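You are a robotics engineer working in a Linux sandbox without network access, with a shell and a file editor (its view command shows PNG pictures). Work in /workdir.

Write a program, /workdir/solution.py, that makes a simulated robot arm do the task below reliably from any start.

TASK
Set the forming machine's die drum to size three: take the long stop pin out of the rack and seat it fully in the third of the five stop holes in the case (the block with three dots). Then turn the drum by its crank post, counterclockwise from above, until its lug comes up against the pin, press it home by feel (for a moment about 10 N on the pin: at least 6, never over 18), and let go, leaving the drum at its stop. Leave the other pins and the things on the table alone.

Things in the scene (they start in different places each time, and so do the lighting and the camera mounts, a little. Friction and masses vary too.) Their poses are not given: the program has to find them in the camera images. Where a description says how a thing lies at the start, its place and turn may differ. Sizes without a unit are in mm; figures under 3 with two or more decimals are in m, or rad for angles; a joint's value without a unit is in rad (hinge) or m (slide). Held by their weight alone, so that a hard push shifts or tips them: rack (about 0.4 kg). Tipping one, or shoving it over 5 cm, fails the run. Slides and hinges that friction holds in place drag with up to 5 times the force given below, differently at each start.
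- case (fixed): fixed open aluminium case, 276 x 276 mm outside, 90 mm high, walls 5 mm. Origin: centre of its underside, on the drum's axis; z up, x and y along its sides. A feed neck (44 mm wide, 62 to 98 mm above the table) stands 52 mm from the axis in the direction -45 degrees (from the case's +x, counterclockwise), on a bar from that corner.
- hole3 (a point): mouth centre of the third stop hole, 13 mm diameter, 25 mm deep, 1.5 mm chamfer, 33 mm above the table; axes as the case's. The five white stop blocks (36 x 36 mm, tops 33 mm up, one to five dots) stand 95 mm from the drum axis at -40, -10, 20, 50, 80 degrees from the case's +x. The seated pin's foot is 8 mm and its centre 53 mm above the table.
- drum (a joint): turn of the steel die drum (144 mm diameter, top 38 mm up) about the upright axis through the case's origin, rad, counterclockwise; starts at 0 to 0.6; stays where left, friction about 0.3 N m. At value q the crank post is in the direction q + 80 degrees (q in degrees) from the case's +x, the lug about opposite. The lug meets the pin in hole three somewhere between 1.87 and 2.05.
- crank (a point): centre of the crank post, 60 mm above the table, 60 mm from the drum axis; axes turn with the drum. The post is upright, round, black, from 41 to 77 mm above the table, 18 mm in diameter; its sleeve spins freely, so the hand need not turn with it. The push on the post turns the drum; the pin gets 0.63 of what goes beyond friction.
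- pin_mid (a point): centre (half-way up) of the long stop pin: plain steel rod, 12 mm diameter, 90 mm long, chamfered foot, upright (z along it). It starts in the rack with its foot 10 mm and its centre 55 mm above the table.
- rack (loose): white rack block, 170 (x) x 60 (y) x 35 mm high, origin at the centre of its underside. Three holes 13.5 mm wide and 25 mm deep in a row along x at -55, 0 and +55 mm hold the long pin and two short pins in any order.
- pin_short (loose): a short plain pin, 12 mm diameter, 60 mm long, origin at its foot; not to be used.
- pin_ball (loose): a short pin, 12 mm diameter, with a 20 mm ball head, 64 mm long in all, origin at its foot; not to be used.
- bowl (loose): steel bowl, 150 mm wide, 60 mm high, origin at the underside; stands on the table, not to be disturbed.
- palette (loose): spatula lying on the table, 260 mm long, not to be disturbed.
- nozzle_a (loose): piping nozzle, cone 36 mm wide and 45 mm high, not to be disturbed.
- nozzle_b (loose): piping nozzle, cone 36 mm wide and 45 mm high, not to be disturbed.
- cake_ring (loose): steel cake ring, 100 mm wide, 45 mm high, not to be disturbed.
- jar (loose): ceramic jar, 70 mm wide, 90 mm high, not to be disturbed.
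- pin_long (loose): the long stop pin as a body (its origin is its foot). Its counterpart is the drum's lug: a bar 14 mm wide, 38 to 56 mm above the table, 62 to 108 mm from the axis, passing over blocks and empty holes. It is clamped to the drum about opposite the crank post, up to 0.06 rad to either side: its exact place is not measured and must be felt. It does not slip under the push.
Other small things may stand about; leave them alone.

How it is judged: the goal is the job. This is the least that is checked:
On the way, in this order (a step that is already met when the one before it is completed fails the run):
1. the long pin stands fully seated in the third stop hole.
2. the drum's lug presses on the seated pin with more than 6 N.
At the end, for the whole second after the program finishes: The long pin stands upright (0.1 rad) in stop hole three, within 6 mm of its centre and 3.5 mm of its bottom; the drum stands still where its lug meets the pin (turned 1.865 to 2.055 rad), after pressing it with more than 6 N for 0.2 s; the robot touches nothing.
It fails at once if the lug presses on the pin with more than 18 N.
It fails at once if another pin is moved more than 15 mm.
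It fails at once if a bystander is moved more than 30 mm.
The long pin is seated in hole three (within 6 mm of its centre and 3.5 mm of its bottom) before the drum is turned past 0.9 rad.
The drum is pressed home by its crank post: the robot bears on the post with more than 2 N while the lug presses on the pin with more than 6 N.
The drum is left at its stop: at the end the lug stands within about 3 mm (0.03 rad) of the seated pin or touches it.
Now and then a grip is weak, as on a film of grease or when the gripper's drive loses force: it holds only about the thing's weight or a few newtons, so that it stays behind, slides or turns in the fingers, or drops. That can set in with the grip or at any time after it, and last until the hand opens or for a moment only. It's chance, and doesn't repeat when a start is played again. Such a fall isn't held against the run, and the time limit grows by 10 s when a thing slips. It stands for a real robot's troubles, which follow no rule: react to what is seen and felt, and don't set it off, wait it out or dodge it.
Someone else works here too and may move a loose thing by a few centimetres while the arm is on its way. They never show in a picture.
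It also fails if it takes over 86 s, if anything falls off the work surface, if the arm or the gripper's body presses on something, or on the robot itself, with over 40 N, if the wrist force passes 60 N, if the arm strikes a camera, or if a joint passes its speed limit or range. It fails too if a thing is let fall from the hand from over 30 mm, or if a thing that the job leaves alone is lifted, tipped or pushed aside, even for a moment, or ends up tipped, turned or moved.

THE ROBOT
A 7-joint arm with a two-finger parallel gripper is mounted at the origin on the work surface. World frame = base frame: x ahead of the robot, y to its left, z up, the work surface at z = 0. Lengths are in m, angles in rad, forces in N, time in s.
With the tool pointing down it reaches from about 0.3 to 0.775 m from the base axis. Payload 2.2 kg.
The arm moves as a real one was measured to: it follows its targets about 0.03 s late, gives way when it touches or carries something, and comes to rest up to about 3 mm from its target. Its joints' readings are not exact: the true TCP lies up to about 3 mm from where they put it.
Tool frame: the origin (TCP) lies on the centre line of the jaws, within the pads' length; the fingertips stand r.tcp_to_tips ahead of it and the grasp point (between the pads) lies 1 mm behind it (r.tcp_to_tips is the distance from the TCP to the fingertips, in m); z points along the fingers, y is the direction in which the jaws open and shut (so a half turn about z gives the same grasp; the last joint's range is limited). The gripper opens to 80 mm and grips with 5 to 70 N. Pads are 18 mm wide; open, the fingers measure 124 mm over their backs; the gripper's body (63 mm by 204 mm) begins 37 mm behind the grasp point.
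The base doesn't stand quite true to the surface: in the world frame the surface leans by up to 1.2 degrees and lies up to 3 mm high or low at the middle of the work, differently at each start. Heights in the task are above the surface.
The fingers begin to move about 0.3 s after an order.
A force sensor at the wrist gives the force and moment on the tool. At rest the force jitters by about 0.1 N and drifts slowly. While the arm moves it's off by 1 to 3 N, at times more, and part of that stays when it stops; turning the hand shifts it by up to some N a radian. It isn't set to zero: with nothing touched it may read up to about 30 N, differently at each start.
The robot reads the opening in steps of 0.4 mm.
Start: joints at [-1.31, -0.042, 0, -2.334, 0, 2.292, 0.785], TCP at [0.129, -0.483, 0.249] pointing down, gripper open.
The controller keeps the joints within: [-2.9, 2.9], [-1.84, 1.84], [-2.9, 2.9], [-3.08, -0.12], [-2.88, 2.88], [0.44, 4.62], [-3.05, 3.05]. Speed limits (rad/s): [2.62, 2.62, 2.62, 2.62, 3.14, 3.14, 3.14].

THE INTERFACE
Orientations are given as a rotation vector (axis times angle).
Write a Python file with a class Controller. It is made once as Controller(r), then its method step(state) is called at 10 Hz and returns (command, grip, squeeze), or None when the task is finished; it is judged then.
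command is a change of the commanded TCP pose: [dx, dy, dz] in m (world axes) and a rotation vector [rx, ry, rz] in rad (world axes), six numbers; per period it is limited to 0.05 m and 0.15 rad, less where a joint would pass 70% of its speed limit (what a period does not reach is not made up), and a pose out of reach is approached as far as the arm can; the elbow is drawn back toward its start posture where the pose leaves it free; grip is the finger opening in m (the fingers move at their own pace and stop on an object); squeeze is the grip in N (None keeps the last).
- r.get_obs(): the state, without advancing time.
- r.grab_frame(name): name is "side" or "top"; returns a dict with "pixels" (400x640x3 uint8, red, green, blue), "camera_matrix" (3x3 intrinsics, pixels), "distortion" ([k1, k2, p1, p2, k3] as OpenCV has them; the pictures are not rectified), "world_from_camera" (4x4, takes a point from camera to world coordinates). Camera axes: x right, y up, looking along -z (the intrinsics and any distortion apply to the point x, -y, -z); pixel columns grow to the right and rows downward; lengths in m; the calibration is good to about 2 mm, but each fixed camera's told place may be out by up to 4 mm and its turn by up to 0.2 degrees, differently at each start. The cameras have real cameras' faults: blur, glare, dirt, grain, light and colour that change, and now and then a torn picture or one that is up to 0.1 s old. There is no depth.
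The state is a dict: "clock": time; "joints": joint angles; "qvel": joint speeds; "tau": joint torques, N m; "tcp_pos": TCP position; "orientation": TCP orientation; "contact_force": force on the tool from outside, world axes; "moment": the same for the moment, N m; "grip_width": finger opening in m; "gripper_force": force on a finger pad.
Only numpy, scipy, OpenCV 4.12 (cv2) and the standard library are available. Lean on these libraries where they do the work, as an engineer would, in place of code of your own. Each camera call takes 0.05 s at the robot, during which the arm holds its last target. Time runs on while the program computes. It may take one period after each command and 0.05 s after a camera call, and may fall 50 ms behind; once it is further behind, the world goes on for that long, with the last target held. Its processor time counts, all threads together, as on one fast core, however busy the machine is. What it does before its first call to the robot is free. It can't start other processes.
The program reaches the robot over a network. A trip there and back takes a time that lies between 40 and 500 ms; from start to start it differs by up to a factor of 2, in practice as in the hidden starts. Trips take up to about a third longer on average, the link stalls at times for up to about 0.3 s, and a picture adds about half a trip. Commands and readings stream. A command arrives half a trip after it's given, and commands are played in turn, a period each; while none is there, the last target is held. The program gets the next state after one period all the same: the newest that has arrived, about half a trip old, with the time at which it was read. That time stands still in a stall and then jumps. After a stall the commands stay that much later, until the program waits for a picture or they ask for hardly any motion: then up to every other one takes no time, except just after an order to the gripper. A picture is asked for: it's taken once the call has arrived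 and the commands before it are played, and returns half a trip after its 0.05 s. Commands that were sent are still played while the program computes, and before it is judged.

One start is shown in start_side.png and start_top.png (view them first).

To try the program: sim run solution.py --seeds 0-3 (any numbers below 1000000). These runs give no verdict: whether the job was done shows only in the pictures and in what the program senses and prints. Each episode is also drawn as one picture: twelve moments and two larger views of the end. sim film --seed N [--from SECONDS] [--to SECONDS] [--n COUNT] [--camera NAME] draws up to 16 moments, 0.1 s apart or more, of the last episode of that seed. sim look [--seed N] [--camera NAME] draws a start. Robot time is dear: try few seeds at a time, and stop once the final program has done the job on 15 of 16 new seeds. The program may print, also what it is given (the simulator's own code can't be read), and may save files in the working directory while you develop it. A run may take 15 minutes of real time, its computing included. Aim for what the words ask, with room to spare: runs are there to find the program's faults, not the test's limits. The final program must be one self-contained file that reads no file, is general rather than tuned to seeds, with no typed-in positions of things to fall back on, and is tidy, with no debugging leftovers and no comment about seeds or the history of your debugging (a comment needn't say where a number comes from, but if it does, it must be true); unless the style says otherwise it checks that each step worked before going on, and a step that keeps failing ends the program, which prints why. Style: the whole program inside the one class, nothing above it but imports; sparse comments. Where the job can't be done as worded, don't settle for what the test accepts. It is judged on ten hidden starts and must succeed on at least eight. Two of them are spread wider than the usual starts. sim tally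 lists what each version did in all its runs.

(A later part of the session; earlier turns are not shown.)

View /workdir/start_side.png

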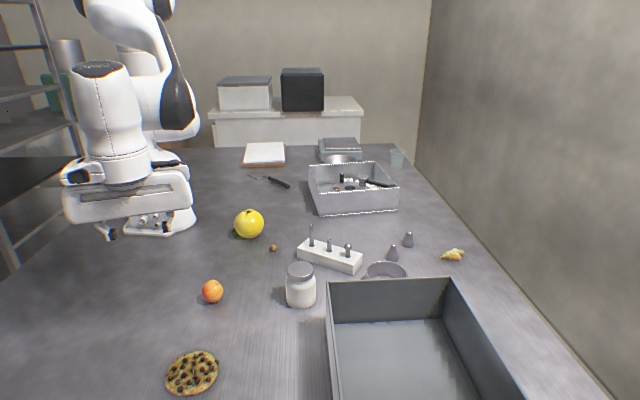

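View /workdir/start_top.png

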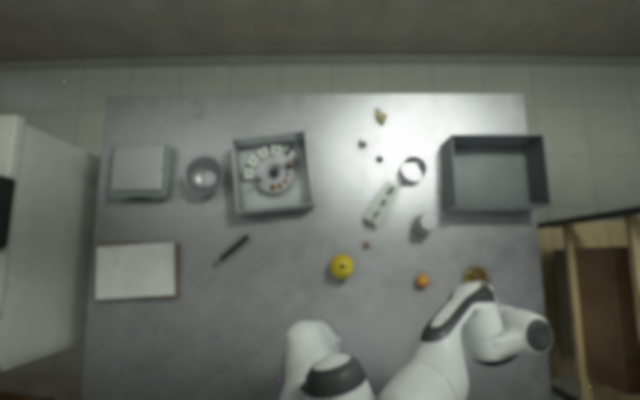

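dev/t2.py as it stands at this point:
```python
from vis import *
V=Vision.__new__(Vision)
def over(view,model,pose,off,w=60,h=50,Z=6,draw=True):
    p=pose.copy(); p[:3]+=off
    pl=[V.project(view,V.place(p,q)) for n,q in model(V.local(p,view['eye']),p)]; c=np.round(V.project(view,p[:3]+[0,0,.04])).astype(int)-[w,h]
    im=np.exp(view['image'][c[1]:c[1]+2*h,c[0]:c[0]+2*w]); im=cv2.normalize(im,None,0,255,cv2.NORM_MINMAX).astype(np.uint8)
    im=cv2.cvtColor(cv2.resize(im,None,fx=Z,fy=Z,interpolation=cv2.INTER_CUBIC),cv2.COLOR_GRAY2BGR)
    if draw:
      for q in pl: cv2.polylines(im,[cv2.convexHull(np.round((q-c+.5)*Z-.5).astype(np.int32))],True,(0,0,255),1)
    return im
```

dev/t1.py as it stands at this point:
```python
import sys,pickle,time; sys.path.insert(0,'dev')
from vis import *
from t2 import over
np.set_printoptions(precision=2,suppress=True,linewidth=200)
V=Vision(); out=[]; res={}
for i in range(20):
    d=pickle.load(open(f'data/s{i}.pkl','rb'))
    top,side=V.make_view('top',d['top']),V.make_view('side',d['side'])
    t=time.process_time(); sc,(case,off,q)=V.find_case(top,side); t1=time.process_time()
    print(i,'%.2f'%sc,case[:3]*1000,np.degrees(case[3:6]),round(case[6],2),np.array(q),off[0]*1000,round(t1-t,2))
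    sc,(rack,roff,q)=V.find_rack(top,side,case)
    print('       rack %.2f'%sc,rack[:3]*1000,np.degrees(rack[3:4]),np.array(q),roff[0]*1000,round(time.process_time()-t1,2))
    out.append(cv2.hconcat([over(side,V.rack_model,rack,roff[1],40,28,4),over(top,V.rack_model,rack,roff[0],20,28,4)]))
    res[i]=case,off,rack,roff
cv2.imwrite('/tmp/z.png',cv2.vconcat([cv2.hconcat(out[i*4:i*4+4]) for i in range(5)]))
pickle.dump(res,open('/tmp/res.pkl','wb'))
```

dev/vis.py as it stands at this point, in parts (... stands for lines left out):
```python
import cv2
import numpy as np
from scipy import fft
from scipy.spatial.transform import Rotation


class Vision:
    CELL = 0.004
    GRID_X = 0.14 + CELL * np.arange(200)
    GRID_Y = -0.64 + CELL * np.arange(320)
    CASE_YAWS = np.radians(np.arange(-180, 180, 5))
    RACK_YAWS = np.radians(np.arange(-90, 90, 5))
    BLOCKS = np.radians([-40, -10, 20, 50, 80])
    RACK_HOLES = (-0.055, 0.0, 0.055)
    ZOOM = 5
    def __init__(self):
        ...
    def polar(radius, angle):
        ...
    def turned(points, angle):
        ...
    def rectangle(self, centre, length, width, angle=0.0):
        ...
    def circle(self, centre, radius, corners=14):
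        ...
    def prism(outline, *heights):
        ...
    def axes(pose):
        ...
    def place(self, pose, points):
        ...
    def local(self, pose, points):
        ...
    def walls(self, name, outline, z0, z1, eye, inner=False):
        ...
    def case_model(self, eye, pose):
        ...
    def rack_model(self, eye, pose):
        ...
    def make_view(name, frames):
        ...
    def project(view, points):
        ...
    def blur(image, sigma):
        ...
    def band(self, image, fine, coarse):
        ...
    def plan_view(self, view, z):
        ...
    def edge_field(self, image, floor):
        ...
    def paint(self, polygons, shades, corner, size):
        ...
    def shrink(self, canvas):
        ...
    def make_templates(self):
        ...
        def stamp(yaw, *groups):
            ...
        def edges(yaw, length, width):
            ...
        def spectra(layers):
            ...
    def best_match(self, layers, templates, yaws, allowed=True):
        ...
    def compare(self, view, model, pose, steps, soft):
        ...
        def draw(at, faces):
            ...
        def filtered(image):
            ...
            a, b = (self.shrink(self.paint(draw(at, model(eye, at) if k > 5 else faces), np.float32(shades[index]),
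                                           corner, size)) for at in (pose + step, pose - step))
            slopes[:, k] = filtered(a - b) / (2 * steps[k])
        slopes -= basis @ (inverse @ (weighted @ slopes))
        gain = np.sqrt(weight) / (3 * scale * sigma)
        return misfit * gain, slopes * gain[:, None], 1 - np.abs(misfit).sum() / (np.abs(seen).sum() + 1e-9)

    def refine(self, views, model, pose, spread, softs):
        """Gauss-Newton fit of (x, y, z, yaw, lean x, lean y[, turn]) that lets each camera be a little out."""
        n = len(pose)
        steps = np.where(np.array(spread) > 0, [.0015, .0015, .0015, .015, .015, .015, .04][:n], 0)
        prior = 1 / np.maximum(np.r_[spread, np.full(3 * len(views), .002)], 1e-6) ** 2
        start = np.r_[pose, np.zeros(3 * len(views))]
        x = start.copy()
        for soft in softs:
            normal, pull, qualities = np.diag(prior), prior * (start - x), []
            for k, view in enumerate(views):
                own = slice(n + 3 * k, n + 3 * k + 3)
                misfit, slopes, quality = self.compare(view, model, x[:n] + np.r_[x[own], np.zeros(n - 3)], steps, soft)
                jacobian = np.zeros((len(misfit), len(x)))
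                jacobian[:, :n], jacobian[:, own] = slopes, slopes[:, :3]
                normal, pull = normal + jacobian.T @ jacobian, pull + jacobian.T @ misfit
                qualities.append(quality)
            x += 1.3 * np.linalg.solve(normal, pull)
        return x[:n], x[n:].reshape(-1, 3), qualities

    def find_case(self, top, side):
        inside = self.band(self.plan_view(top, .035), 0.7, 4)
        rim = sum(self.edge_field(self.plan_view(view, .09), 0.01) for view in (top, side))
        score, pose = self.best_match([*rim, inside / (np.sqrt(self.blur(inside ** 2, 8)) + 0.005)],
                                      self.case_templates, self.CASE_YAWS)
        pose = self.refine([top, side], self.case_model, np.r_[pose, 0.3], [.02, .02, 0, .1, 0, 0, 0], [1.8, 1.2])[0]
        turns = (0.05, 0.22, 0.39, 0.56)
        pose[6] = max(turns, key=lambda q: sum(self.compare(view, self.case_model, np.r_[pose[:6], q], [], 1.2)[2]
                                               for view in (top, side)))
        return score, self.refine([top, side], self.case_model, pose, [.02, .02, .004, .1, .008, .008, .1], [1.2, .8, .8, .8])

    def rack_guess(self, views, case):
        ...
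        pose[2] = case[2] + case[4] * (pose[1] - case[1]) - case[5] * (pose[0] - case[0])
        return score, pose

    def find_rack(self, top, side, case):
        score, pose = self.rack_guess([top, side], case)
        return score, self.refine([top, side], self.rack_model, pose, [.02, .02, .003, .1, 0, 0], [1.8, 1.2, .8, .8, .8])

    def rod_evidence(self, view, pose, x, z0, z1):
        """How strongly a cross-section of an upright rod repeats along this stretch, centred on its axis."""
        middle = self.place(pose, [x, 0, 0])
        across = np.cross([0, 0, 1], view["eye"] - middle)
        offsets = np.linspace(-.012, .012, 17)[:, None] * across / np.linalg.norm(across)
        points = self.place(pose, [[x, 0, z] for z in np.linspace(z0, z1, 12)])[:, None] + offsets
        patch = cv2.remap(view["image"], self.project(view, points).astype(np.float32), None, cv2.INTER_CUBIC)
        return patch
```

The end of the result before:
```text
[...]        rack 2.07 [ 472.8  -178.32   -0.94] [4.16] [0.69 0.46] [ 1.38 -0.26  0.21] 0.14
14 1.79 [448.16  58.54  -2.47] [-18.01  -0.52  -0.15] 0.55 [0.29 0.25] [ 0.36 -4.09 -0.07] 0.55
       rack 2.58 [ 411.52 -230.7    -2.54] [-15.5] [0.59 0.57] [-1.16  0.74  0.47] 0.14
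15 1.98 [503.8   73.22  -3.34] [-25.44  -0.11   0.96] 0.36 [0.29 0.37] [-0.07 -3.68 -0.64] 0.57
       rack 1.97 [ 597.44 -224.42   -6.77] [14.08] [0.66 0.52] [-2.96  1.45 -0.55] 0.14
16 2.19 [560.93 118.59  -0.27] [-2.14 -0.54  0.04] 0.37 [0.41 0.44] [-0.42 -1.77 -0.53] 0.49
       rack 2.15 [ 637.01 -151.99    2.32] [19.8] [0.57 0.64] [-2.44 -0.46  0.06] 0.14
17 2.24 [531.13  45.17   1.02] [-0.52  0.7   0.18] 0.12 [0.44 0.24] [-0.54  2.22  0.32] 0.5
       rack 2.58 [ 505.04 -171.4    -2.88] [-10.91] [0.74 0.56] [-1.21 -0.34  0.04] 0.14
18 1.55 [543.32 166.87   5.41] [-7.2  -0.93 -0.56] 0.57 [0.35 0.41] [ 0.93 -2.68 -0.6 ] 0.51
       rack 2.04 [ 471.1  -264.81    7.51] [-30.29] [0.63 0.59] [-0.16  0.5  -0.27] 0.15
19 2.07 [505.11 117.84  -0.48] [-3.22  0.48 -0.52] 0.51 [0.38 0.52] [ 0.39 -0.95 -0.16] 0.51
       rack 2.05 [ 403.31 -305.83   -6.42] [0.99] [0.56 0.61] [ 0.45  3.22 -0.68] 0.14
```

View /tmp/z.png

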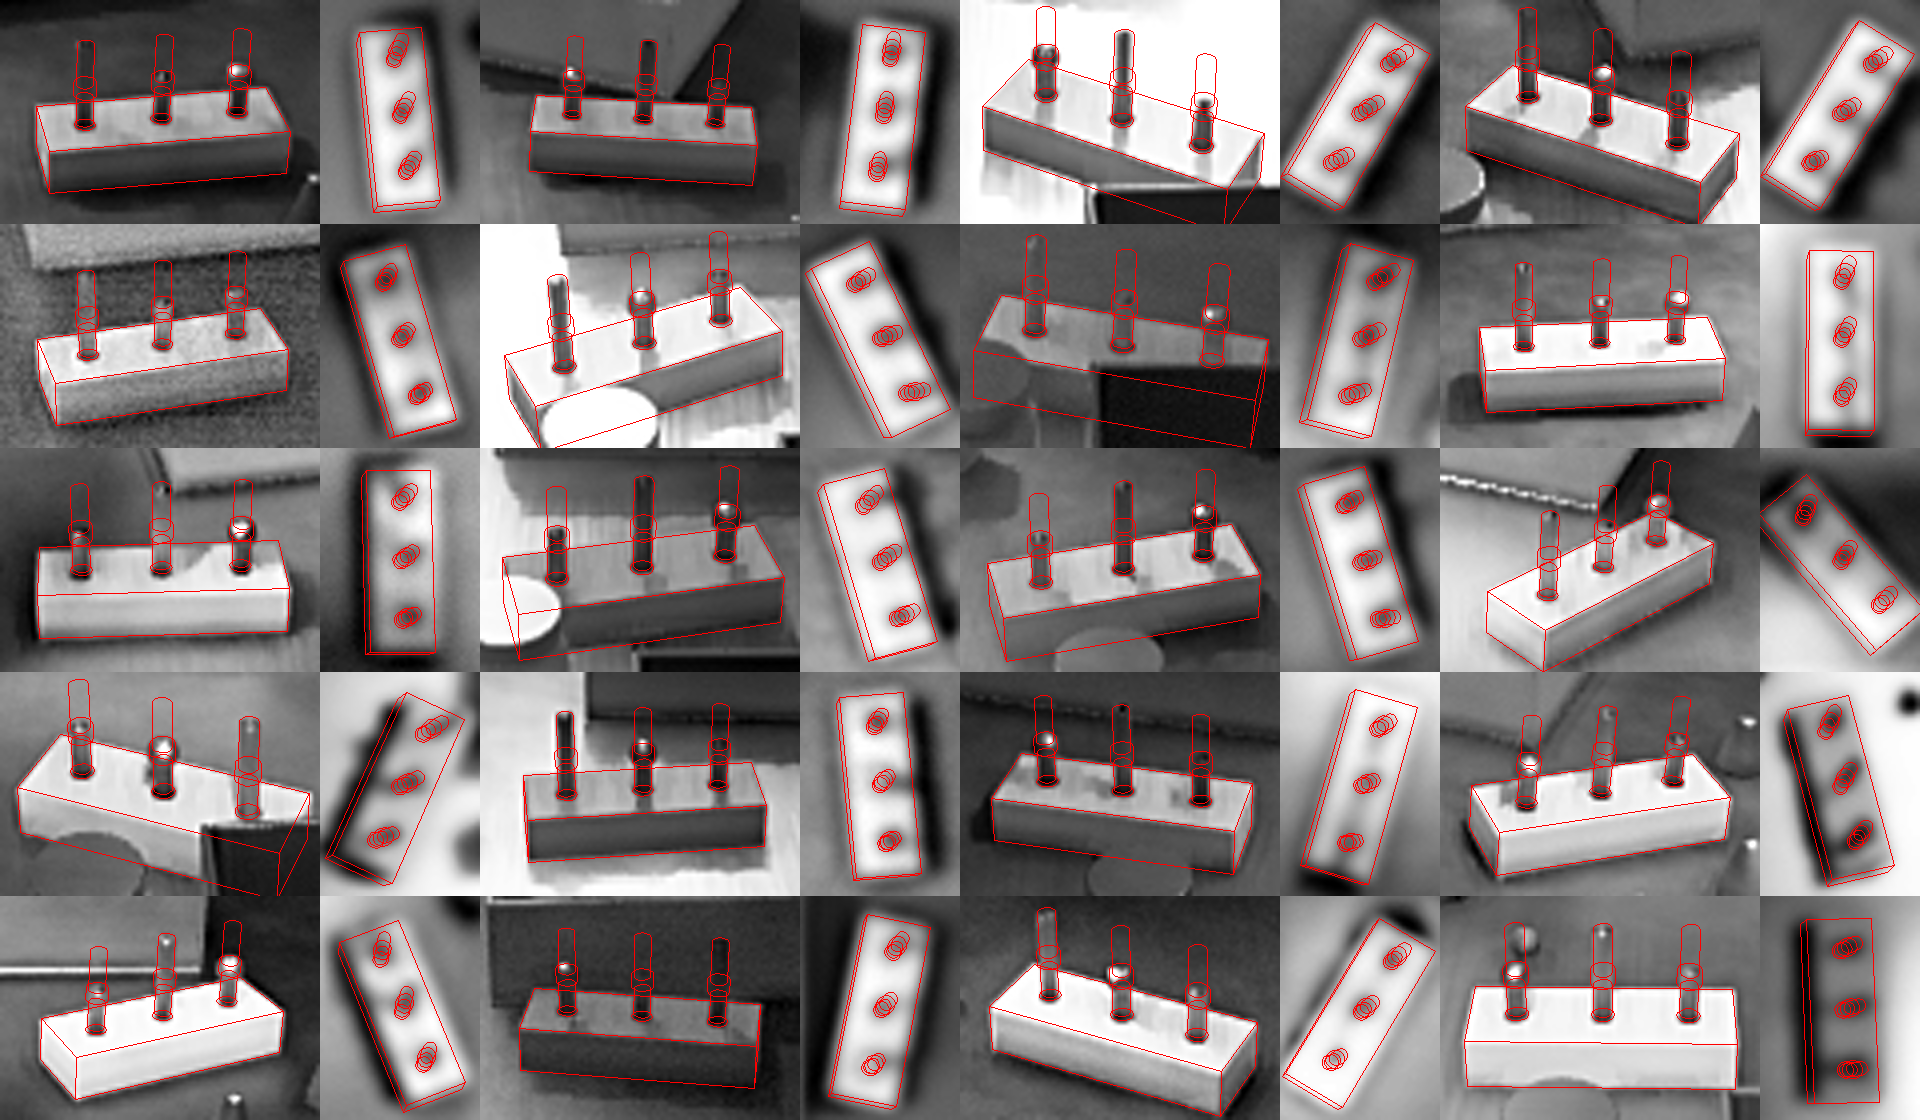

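```bash
cd /workdir; cat > dev/t3.py <<'E'
import sys,pickle,time; sys.path.insert(0,'dev')
from vis import *
from t2 import over,V
res=pickle.load(open('/tmp/res.pkl','rb')); out=[];pp=[]
for i in range(20):
    d=pickle.load(open(f'data/s{i}.pkl','rb'))
    top,side=V.make_view('top',d['top']),V.make_view('side',d['side'])
    case,off,rack,roff=res[i]
    if i in (7,9,10,14,15,5): out.append(over(side,V.case_model,case,off[1],60,42,7))
    r=rack.copy(); r[:3]+=roff[1]
    ps=[V.rod_evidence(side,r,x,.12,.04) for x in V.RACK_HOLES]
    a=np.hstack([np.pad(p-np.median(p),1,constant_values=1) for p in ps])
    pp.append(cv2.resize(np.clip(128+a*250,0,255).astype(np.uint8),(57*5,14*18),interpolation=cv2.INTER_NEAREST))
cv2.imwrite('/tmp/z.png',cv2.vconcat([cv2.hconcat(out[i*2:i*2+2]) for i in range(3)]))
cv2.imwrite('/tmp/p.png',cv2.vconcat([cv2.hconcat(pp[i*5:i*5+5]) for i in range(4)]))
E
python3 dev/t3.py
```

View /tmp/z.png

View /tmp/p.png

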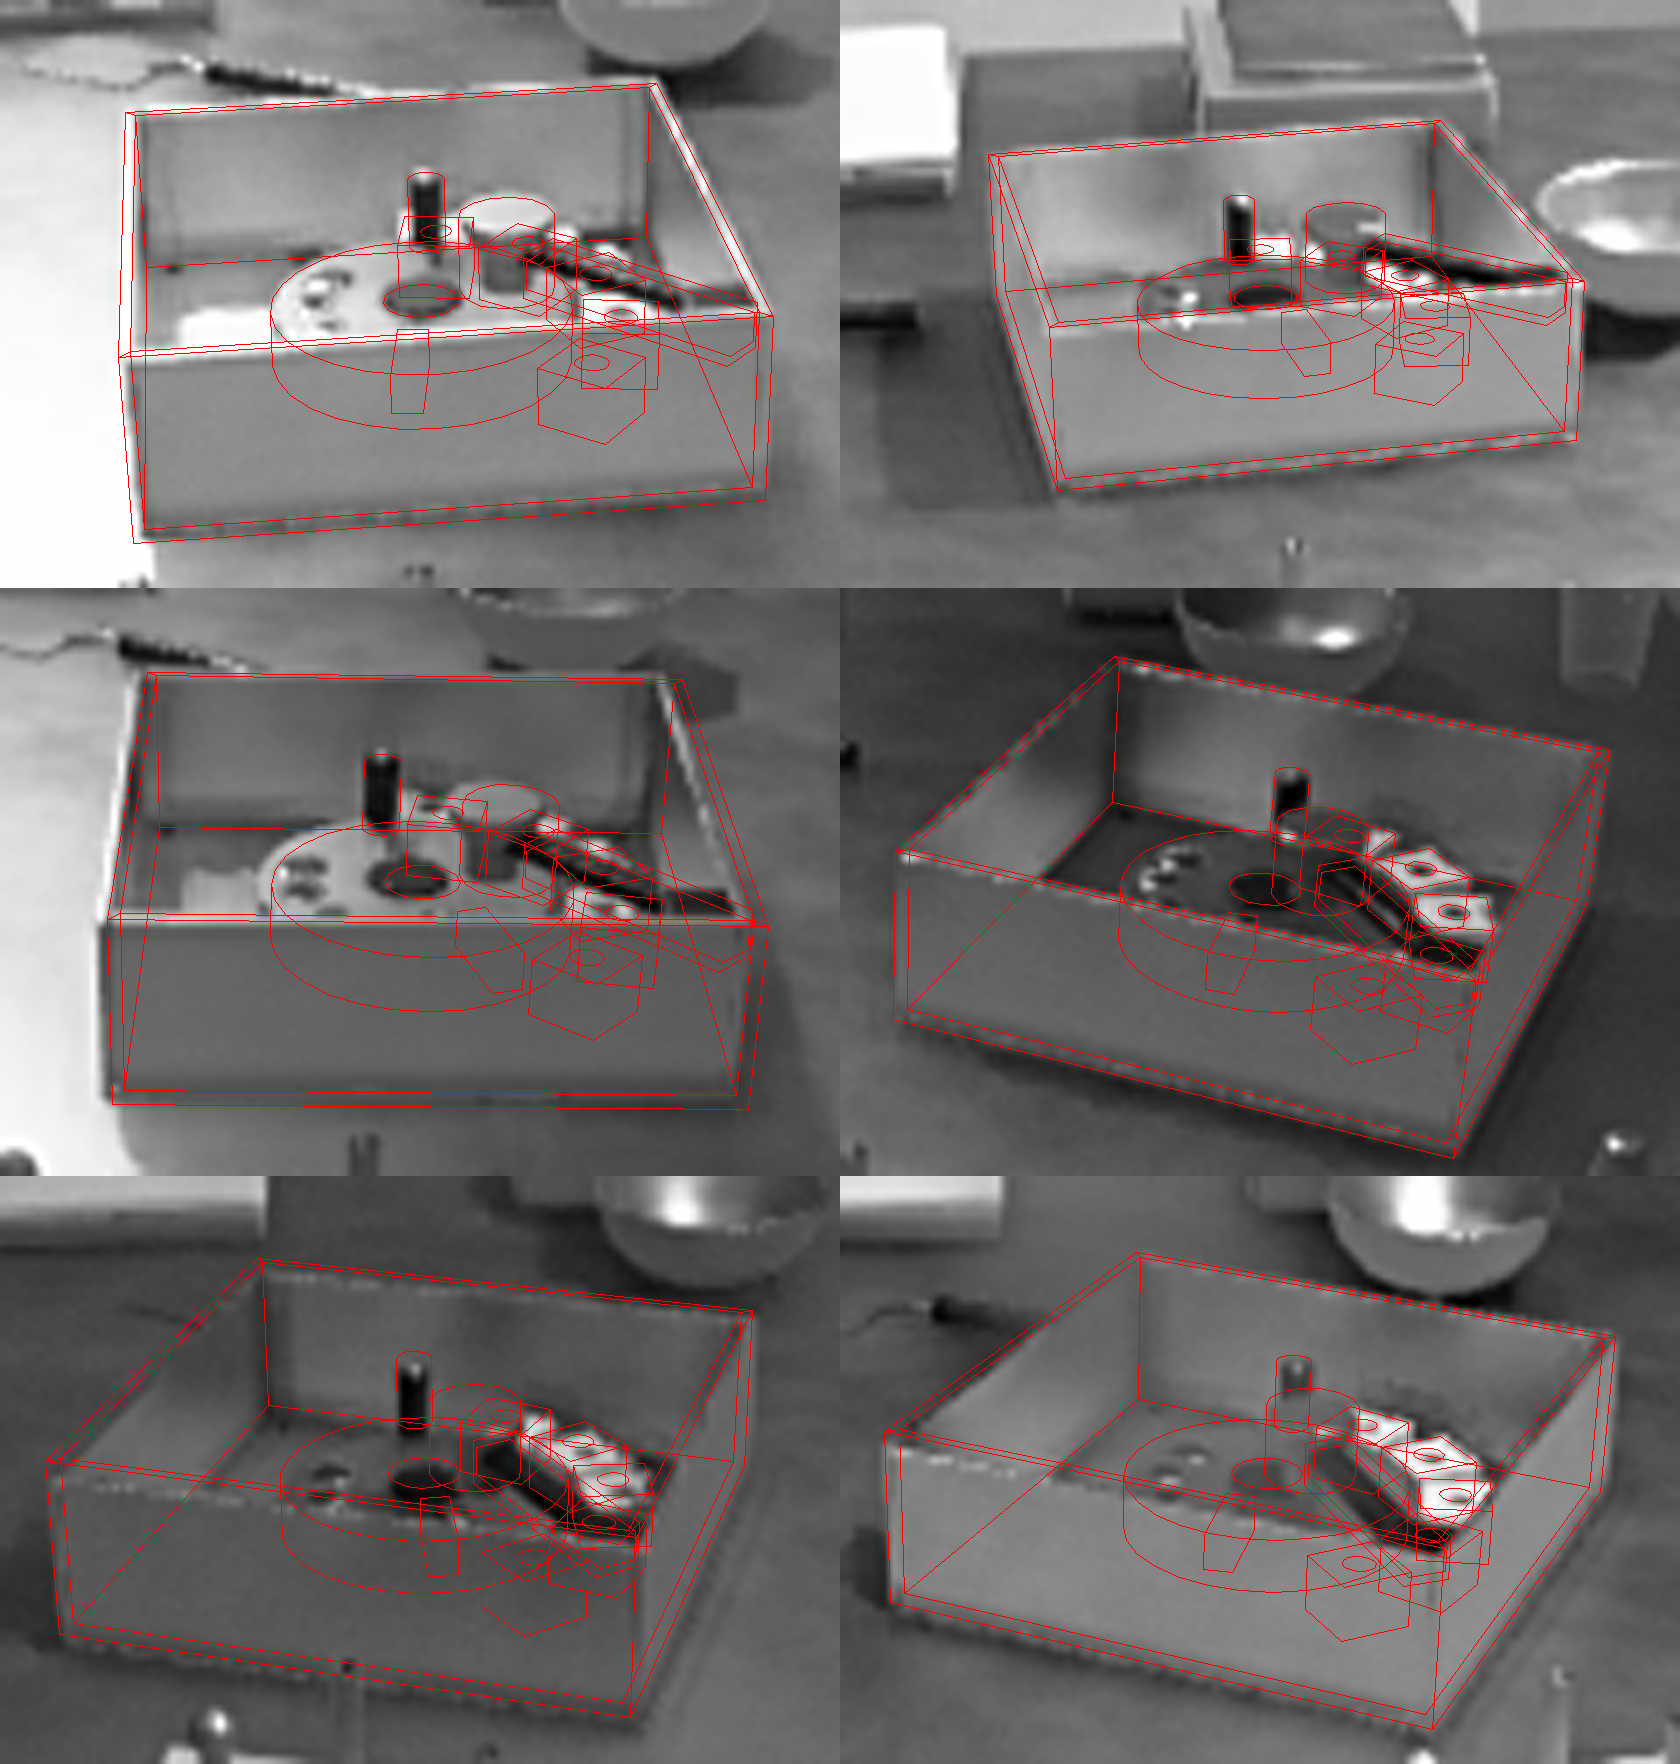

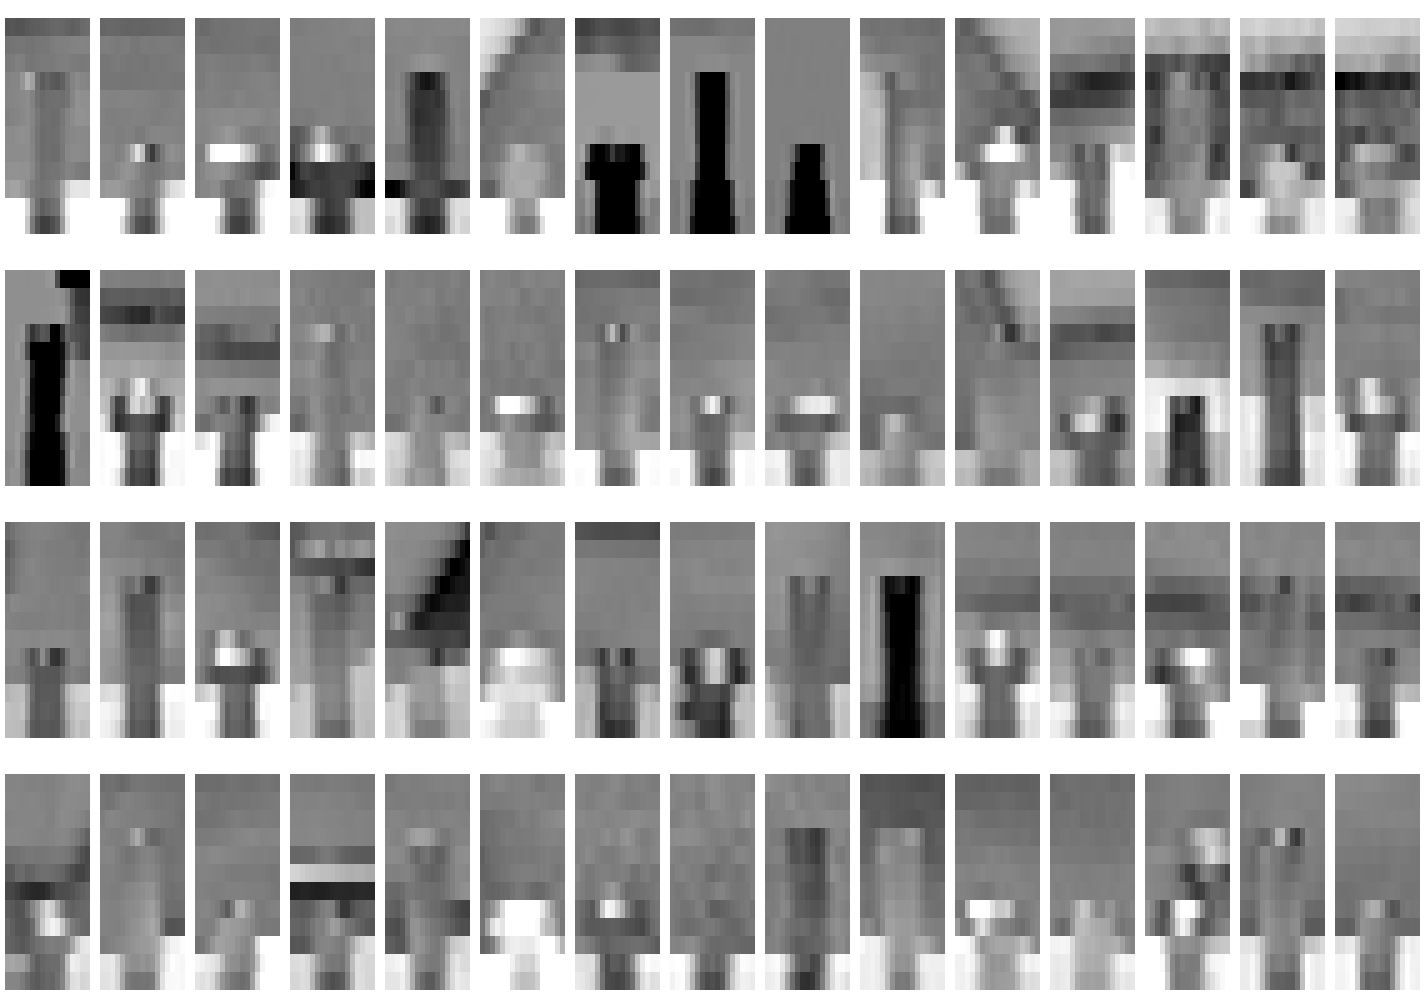

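```bash
cd /workdir; python3 - <<'E'
s=open('dev/vis.py').read()
a=s.index('    def refine'); b=s.index('    def find_case')
s=s[:a]+'''    def refine(self, views, model, pose, spread, softs):
        """Gauss-Newton fit of (x, y, z, yaw, lean x, lean y[, turn]) that lets each camera be a little out."""
        n = len(pose)
        steps = np.where(np.array(spread) > 0, [.0015, .0015, .0015, .015, .015, .015, .04][:n], 0)
        rays = [(pose[:3] - view["eye"]) / np.linalg.norm(pose[:3] - view["eye"]) for view in views]
        prior = block_diag(np.diag(np.maximum(spread, 1e-6) ** -2.0),
                           *[(np.eye(3) - 0.98 * np.outer(ray, ray)) / .002 ** 2 for ray in rays])
        start = np.r_[pose, np.zeros(3 * len(views))]
        x = start.copy()
        for soft in softs:
            normal, pull, qualities = prior, prior @ (start - x), []
            for k, view in enumerate(views):
                own = slice(n + 3 * k, n + 3 * k + 3)
                misfit, slopes, quality = self.compare(view, model, x[:n] + np.r_[x[own], np.zeros(n - 3)], steps, soft)
                jacobian = np.zeros((len(misfit), len(x)))
                jacobian[:, :n], jacobian[:, own] = slopes, slopes[:, :3]
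                normal, pull = normal + jacobian.T @ jacobian, pull + jacobian.T @ misfit
                qualities.append(quality)
            x += 1.3 * np.linalg.solve(normal, pull)
        return x[:n], x[n:].reshape(-1, 3), qualities

'''+s[b:]
s=s.replace("from scipy import fft\n","from scipy import fft\nfrom scipy.linalg import block_diag\n")
a=s.index('    def rod_evidence')
s=s[:a]+'''    def long_pin_scores(self, side, rack):
        """For each hole: detail on the axis where only the long pin reaches, against detail at a short pin's head."""
        scores = []
        heights = np.arange(.064, .104, .002)
        for x in self.RACK_HOLES:
            axis = self.place(rack, [[x, 0, z] for z in heights])
            across = np.cross([0, 0, 1], side["eye"] - axis[0])
            offsets = np.linspace(-.015, .015, 21)[:, None] * across / np.linalg.norm(across)
            patch = cv2.remap(side["image"], np.float32(self.project(side, axis[:, None] + offsets)), None, cv2.INTER_CUBIC)
            flanks = np.sort([patch[:, :4].mean(1), patch[:, -4:].mean(1)], axis=0)
            middle = patch[:, 6:15]
            stands_out = np.abs(middle - np.clip(middle, flanks[0][:, None], flanks[1][:, None])).max(1) + 0.02
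            head, shaft, cap = stands_out[heights < .075], stands_out[(heights > .079) & (heights < .095)], stands_out[heights > .095]
            scores.append(np.log(np.median(shaft) * cap.max() / head.max()))
        return np.array(scores)
'''
s=s.replace("[1.8, 1.2])[0]","[2.5, 1.8, 1.8, 1.2])[0]").replace("[.02, .02, 0, .1, 0, 0, 0]","[.02, .02, .004, .1, 0, 0, 0]").replace("[1.2, .8, .8, .8])","[1.2, 1.2, 1.0, .8, .8])")
open('dev/vis.py','w').write(s)
t=open('dev/t1.py').read()
t=t.replace("    out.append","    sc=V.long_pin_scores(side,rack+np.r_[roff[1],0,0,0]); truth=[0,1,1,0,0,0,0,0,1,1,1,0,2,0,1,1,1,2,0,1][i]; print('             pins',sc,'OK' if sc.argmax()==truth else 'BAD',round(sc[truth]-np.delete(sc,truth).max(),2))\n    out.append")
open('dev/t1.py','w').write(t)
E
OMP_NUM_THREADS=1 python3 dev/t1.py; python3 dev/t3.py
python3 - <<'E'
import sys,pickle; sys.path.insert(0,'dev')
from t2 import *
d=pickle.load(open('data/s7.pkl','rb'))
cv2.imwrite('/tmp/b.png',cv2.hconcat([cv2.resize(d['side'][0]['pixels'][200:400,300:600,::-1],None,fx=3,fy=3),cv2.resize(d['top'][0]['pixels'][80:280,400:600,::-1],None,fx=3,fy=3)]))
E
```

View /tmp/z.png

View /tmp/b.png

```text
0 1.70 [496.91 216.21  -3.83] [10.49  0.07  1.33] 0.19 [0.39 0.29] [-5.65 -4.1  22.64] 0.69
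       rack 2.38 [ 596.69 -191.13   -8.87] [3.81] [0.76 0.62] [ 0.02 -0.43 -8.92] 0.13
             pins [-1.67 -5.84 -6.4 ] OK 4.17
1 1.82 [574.38 186.92   5.05] [-26.16   0.95   0.64] 0.52 [0.49 0.3 ] [ 0.37 -1.6   6.69] 0.74
       rack 2.42 [600.96 -97.02   0.4 ] [-7.17] [0.71 0.49] [0.39 0.07 3.31] 0.13
             pins [-6.98 -0.61 -4.06] OK 3.44
2 2.26 [496.8   87.13   1.48] [-22.76   0.88  -0.16] 0.03 [0.33 0.44] [-0.11 -1.11 11.57] 0.74
       rack 2.16 [ 506.67 -325.66   -4.09] [-30.09] [0.78 0.42] [-0.39  1.98 10.23] 0.14
             pins [-7.68  0.12 -7.96] OK 7.8
3 2.15 [600.78  23.45  -1.31] [14.83  0.13 -1.02] 0.07 [0.34 0.33] [-5.89 -0.67 17.96] 0.76
       rack 2.68 [ 474.02 -266.91   -4.39] [-31.25] [0.75 0.43] [-2.98  3.6  19.04] 0.15
             pins [-2.61 -3.79 -3.43] OK 0.83
4 1.86 [469.19 122.62   4.12] [12.27 -0.86  0.83] 0.22 [0.46 0.54] [-2.67 -2.77 21.94] 0.7
       rack 2.70 [ 466.06 -206.13    5.45] [15.76] [0.73 0.54] [-1.05  0.7  -0.31] 0.14
             pins [-1.14 -3.83 -4.26] OK 2.7
5 2.32 [465.66  21.18  -0.77] [2.65 0.61 0.43] 0.03 [0.44 0.26] [-0.27 -0.11  8.61] 0.69
       rack 2.20 [ 400.33 -287.89   -5.  ] [23.23] [0.73 0.39] [-0.1   0.1  -0.03] 0.14
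             pins [-0.62 -5.09 -5.18] OK 4.47
6 1.83 [511.52 167.14   4.48] [-12.78  -0.37   0.82] 0.57 [0.4 0.4] [-0.06  0.56 -5.46] 0.68
       rack 1.88 [ 495.18 -365.29    5.46] [-14.38] [0.69 0.21] [-1.65  2.67  8.7 ] 0.14
             pins [-1.56 -5.43 -6.2 ] OK 3.87
7 1.67 [528.67 216.24   8.89] [ 7.32  0.17 -0.15] 0.21 [0.34 0.4 ] [-6.53 -6.84 28.36] 0.66
       rack 2.14 [ 561.93 -187.67    4.3 ] [0.45] [0.64 0.47] [-2.84  1.94  8.11] 0.13
             pins [-1.58 -6.67 -5.75] OK 4.18
8 1.71 [612.58  74.4    0.07] [ 9.34 -0.94  0.59] 0.52 [0.45 0.41] [ 1.42  0.38 -6.61] 0.71
       rack 2.06 [ 482.37 -240.74    1.52] [1.64] [0.6  0.35] [-2.75  3.95 13.78] 0.13
             pins [-5.62 -2.07 -5.8 ] OK 3.55
9 1.98 [513.5   19.28  -5.04] [ 0.02 -0.43  0.35] 0.5 [0.39 0.23] [-1.38  0.44 14.19] 0.69
       rack 1.76 [ 481.08 -304.15   -1.29] [13.21] [0.67 0.34] [2.76 1.04 5.33] 0.14
             pins [-7.61 -1.7  -5.68] OK 3.98
10 1.71 [604.81  62.97   7.88] [-23.92   1.04   1.47] 0.31 [0.42 0.44] [ 1.31  0.14 -8.69] 0.76
       rack 2.56 [ 417.69 -273.82    5.04] [17.5] [0.74 0.53] [  0.46  -1.53 -10.21] 0.14
             pins [-5.81 -0.87 -7.48] OK 4.94
11 1.55 [491.37 118.39  -0.29] [-23.31   0.43  -0.1 ] 0.58 [0.49 0.34] [-4.76 -2.72 22.56] 0.76
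       rack 1.91 [ 556.   -196.86   -0.49] [39.15] [0.67 0.39] [-0.7  -1.9  -7.43] 0.14
             pins [-1.61 -3.17 -7.09] OK 1.56
12 2.07 [432.49  -5.01   1.95] [-12.17  -0.97  -0.59] 0.09 [0.37 0.39] [ 3.87 -0.28 -2.08] 0.76
       rack 1.75 [ 454.01 -345.35    1.84] [-25.66] [0.55 0.35] [ 1.4   0.36 -5.39] 0.15
             pins [-6.13 -6.21 -1.22] OK 4.91
13 1.82 [582.53 110.56  -0.66] [-5.01 -0.19  0.79] 0.57 [0.35 0.33] [-2.01 -2.43 23.97] 0.68
       rack 2.08 [ 472.61 -179.42   -0.08] [4.1] [0.68 0.47] [0.83 1.06 5.07] 0.13
             pins [-0.49 -5.75 -4.92] OK 4.44
14 1.79 [447.91  53.21   2.91] [-18.03  -0.49  -0.12] 0.56 [0.29 0.26] [-0.83 -0.65  6.58] 0.75
       rack 2.28 [ 411.9  -232.18   -0.27] [-15.42] [0.59 0.57] [-1.48  2.94  8.08] 0.14
             pins [-5.76 -1.07 -5.76] OK 4.69
15 1.98 [503.77  67.2    1.54] [-25.75   0.2    0.86] 0.5 [0.31 0.38] [ 0.12 -0.44 -0.37] 0.76
       rack 1.56 [ 597.57 -224.39   -5.99] [14.1] [0.66 0.52] [-1.72  0.9  -5.27] 0.14
             pins [-5.07 -2.8  -5.33] OK 2.28
16 2.19 [560.43 116.26   2.03] [-2.   -0.61 -0.02] 0.37 [0.41 0.43] [ 0.45  0.41 -4.43] 0.66
       rack 2.33 [ 636.92 -154.09    3.94] [19.7] [0.59 0.65] [-2.42  0.28  0.87] 0.13
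             pins [-6.36 -1.64 -7.56] OK 4.73
17 2.24 [532.07  48.07  -1.91] [-0.46  0.61  0.41] 0.12 [0.44 0.25] [  2.16   0.88 -12.23] 0.66
       rack 2.71 [ 504.85 -171.66   -3.53] [-10.75] [0.74 0.56] [-1.5   0.04  1.89] 0.13
             pins [-5.51 -4.01 -0.82] OK 3.19
18 1.55 [542.69 164.05  10.3 ] [-7.08 -0.25 -0.56] 0.56 [0.36 0.41] [  4.16   2.1  -16.6 ] 0.67
       rack 1.77 [ 470.87 -265.32    7.98] [-29.91] [0.64 0.59] [ 0.93 -0.7  -8.7 ] 0.15
             pins [-1.49 -6.22 -5.84] OK 4.34
19 2.07 [504.79 116.88   0.27] [-3.18  0.49 -0.49] 0.51 [0.38 0.52] [ 1.25  0.71 -6.4 ] 0.69
       rack 2.01 [ 403.22 -303.74   -8.03] [0.84] [0.56 0.61] [ 0.76  0.66 -3.43] 0.13
             pins [-2.32 -1.62 -5.77] OK 0.69
Traceback (most recent call last):
  File "/workdir/dev/t3.py", line 11, in <module>
    ps=[V.rod_evidence(side,r,x,.12,.04) for x in V.RACK_HOLES]
        ^^^^^^^^^^^^^^
AttributeError: 'Vision' object has no attribute 'rod_evidence'
```

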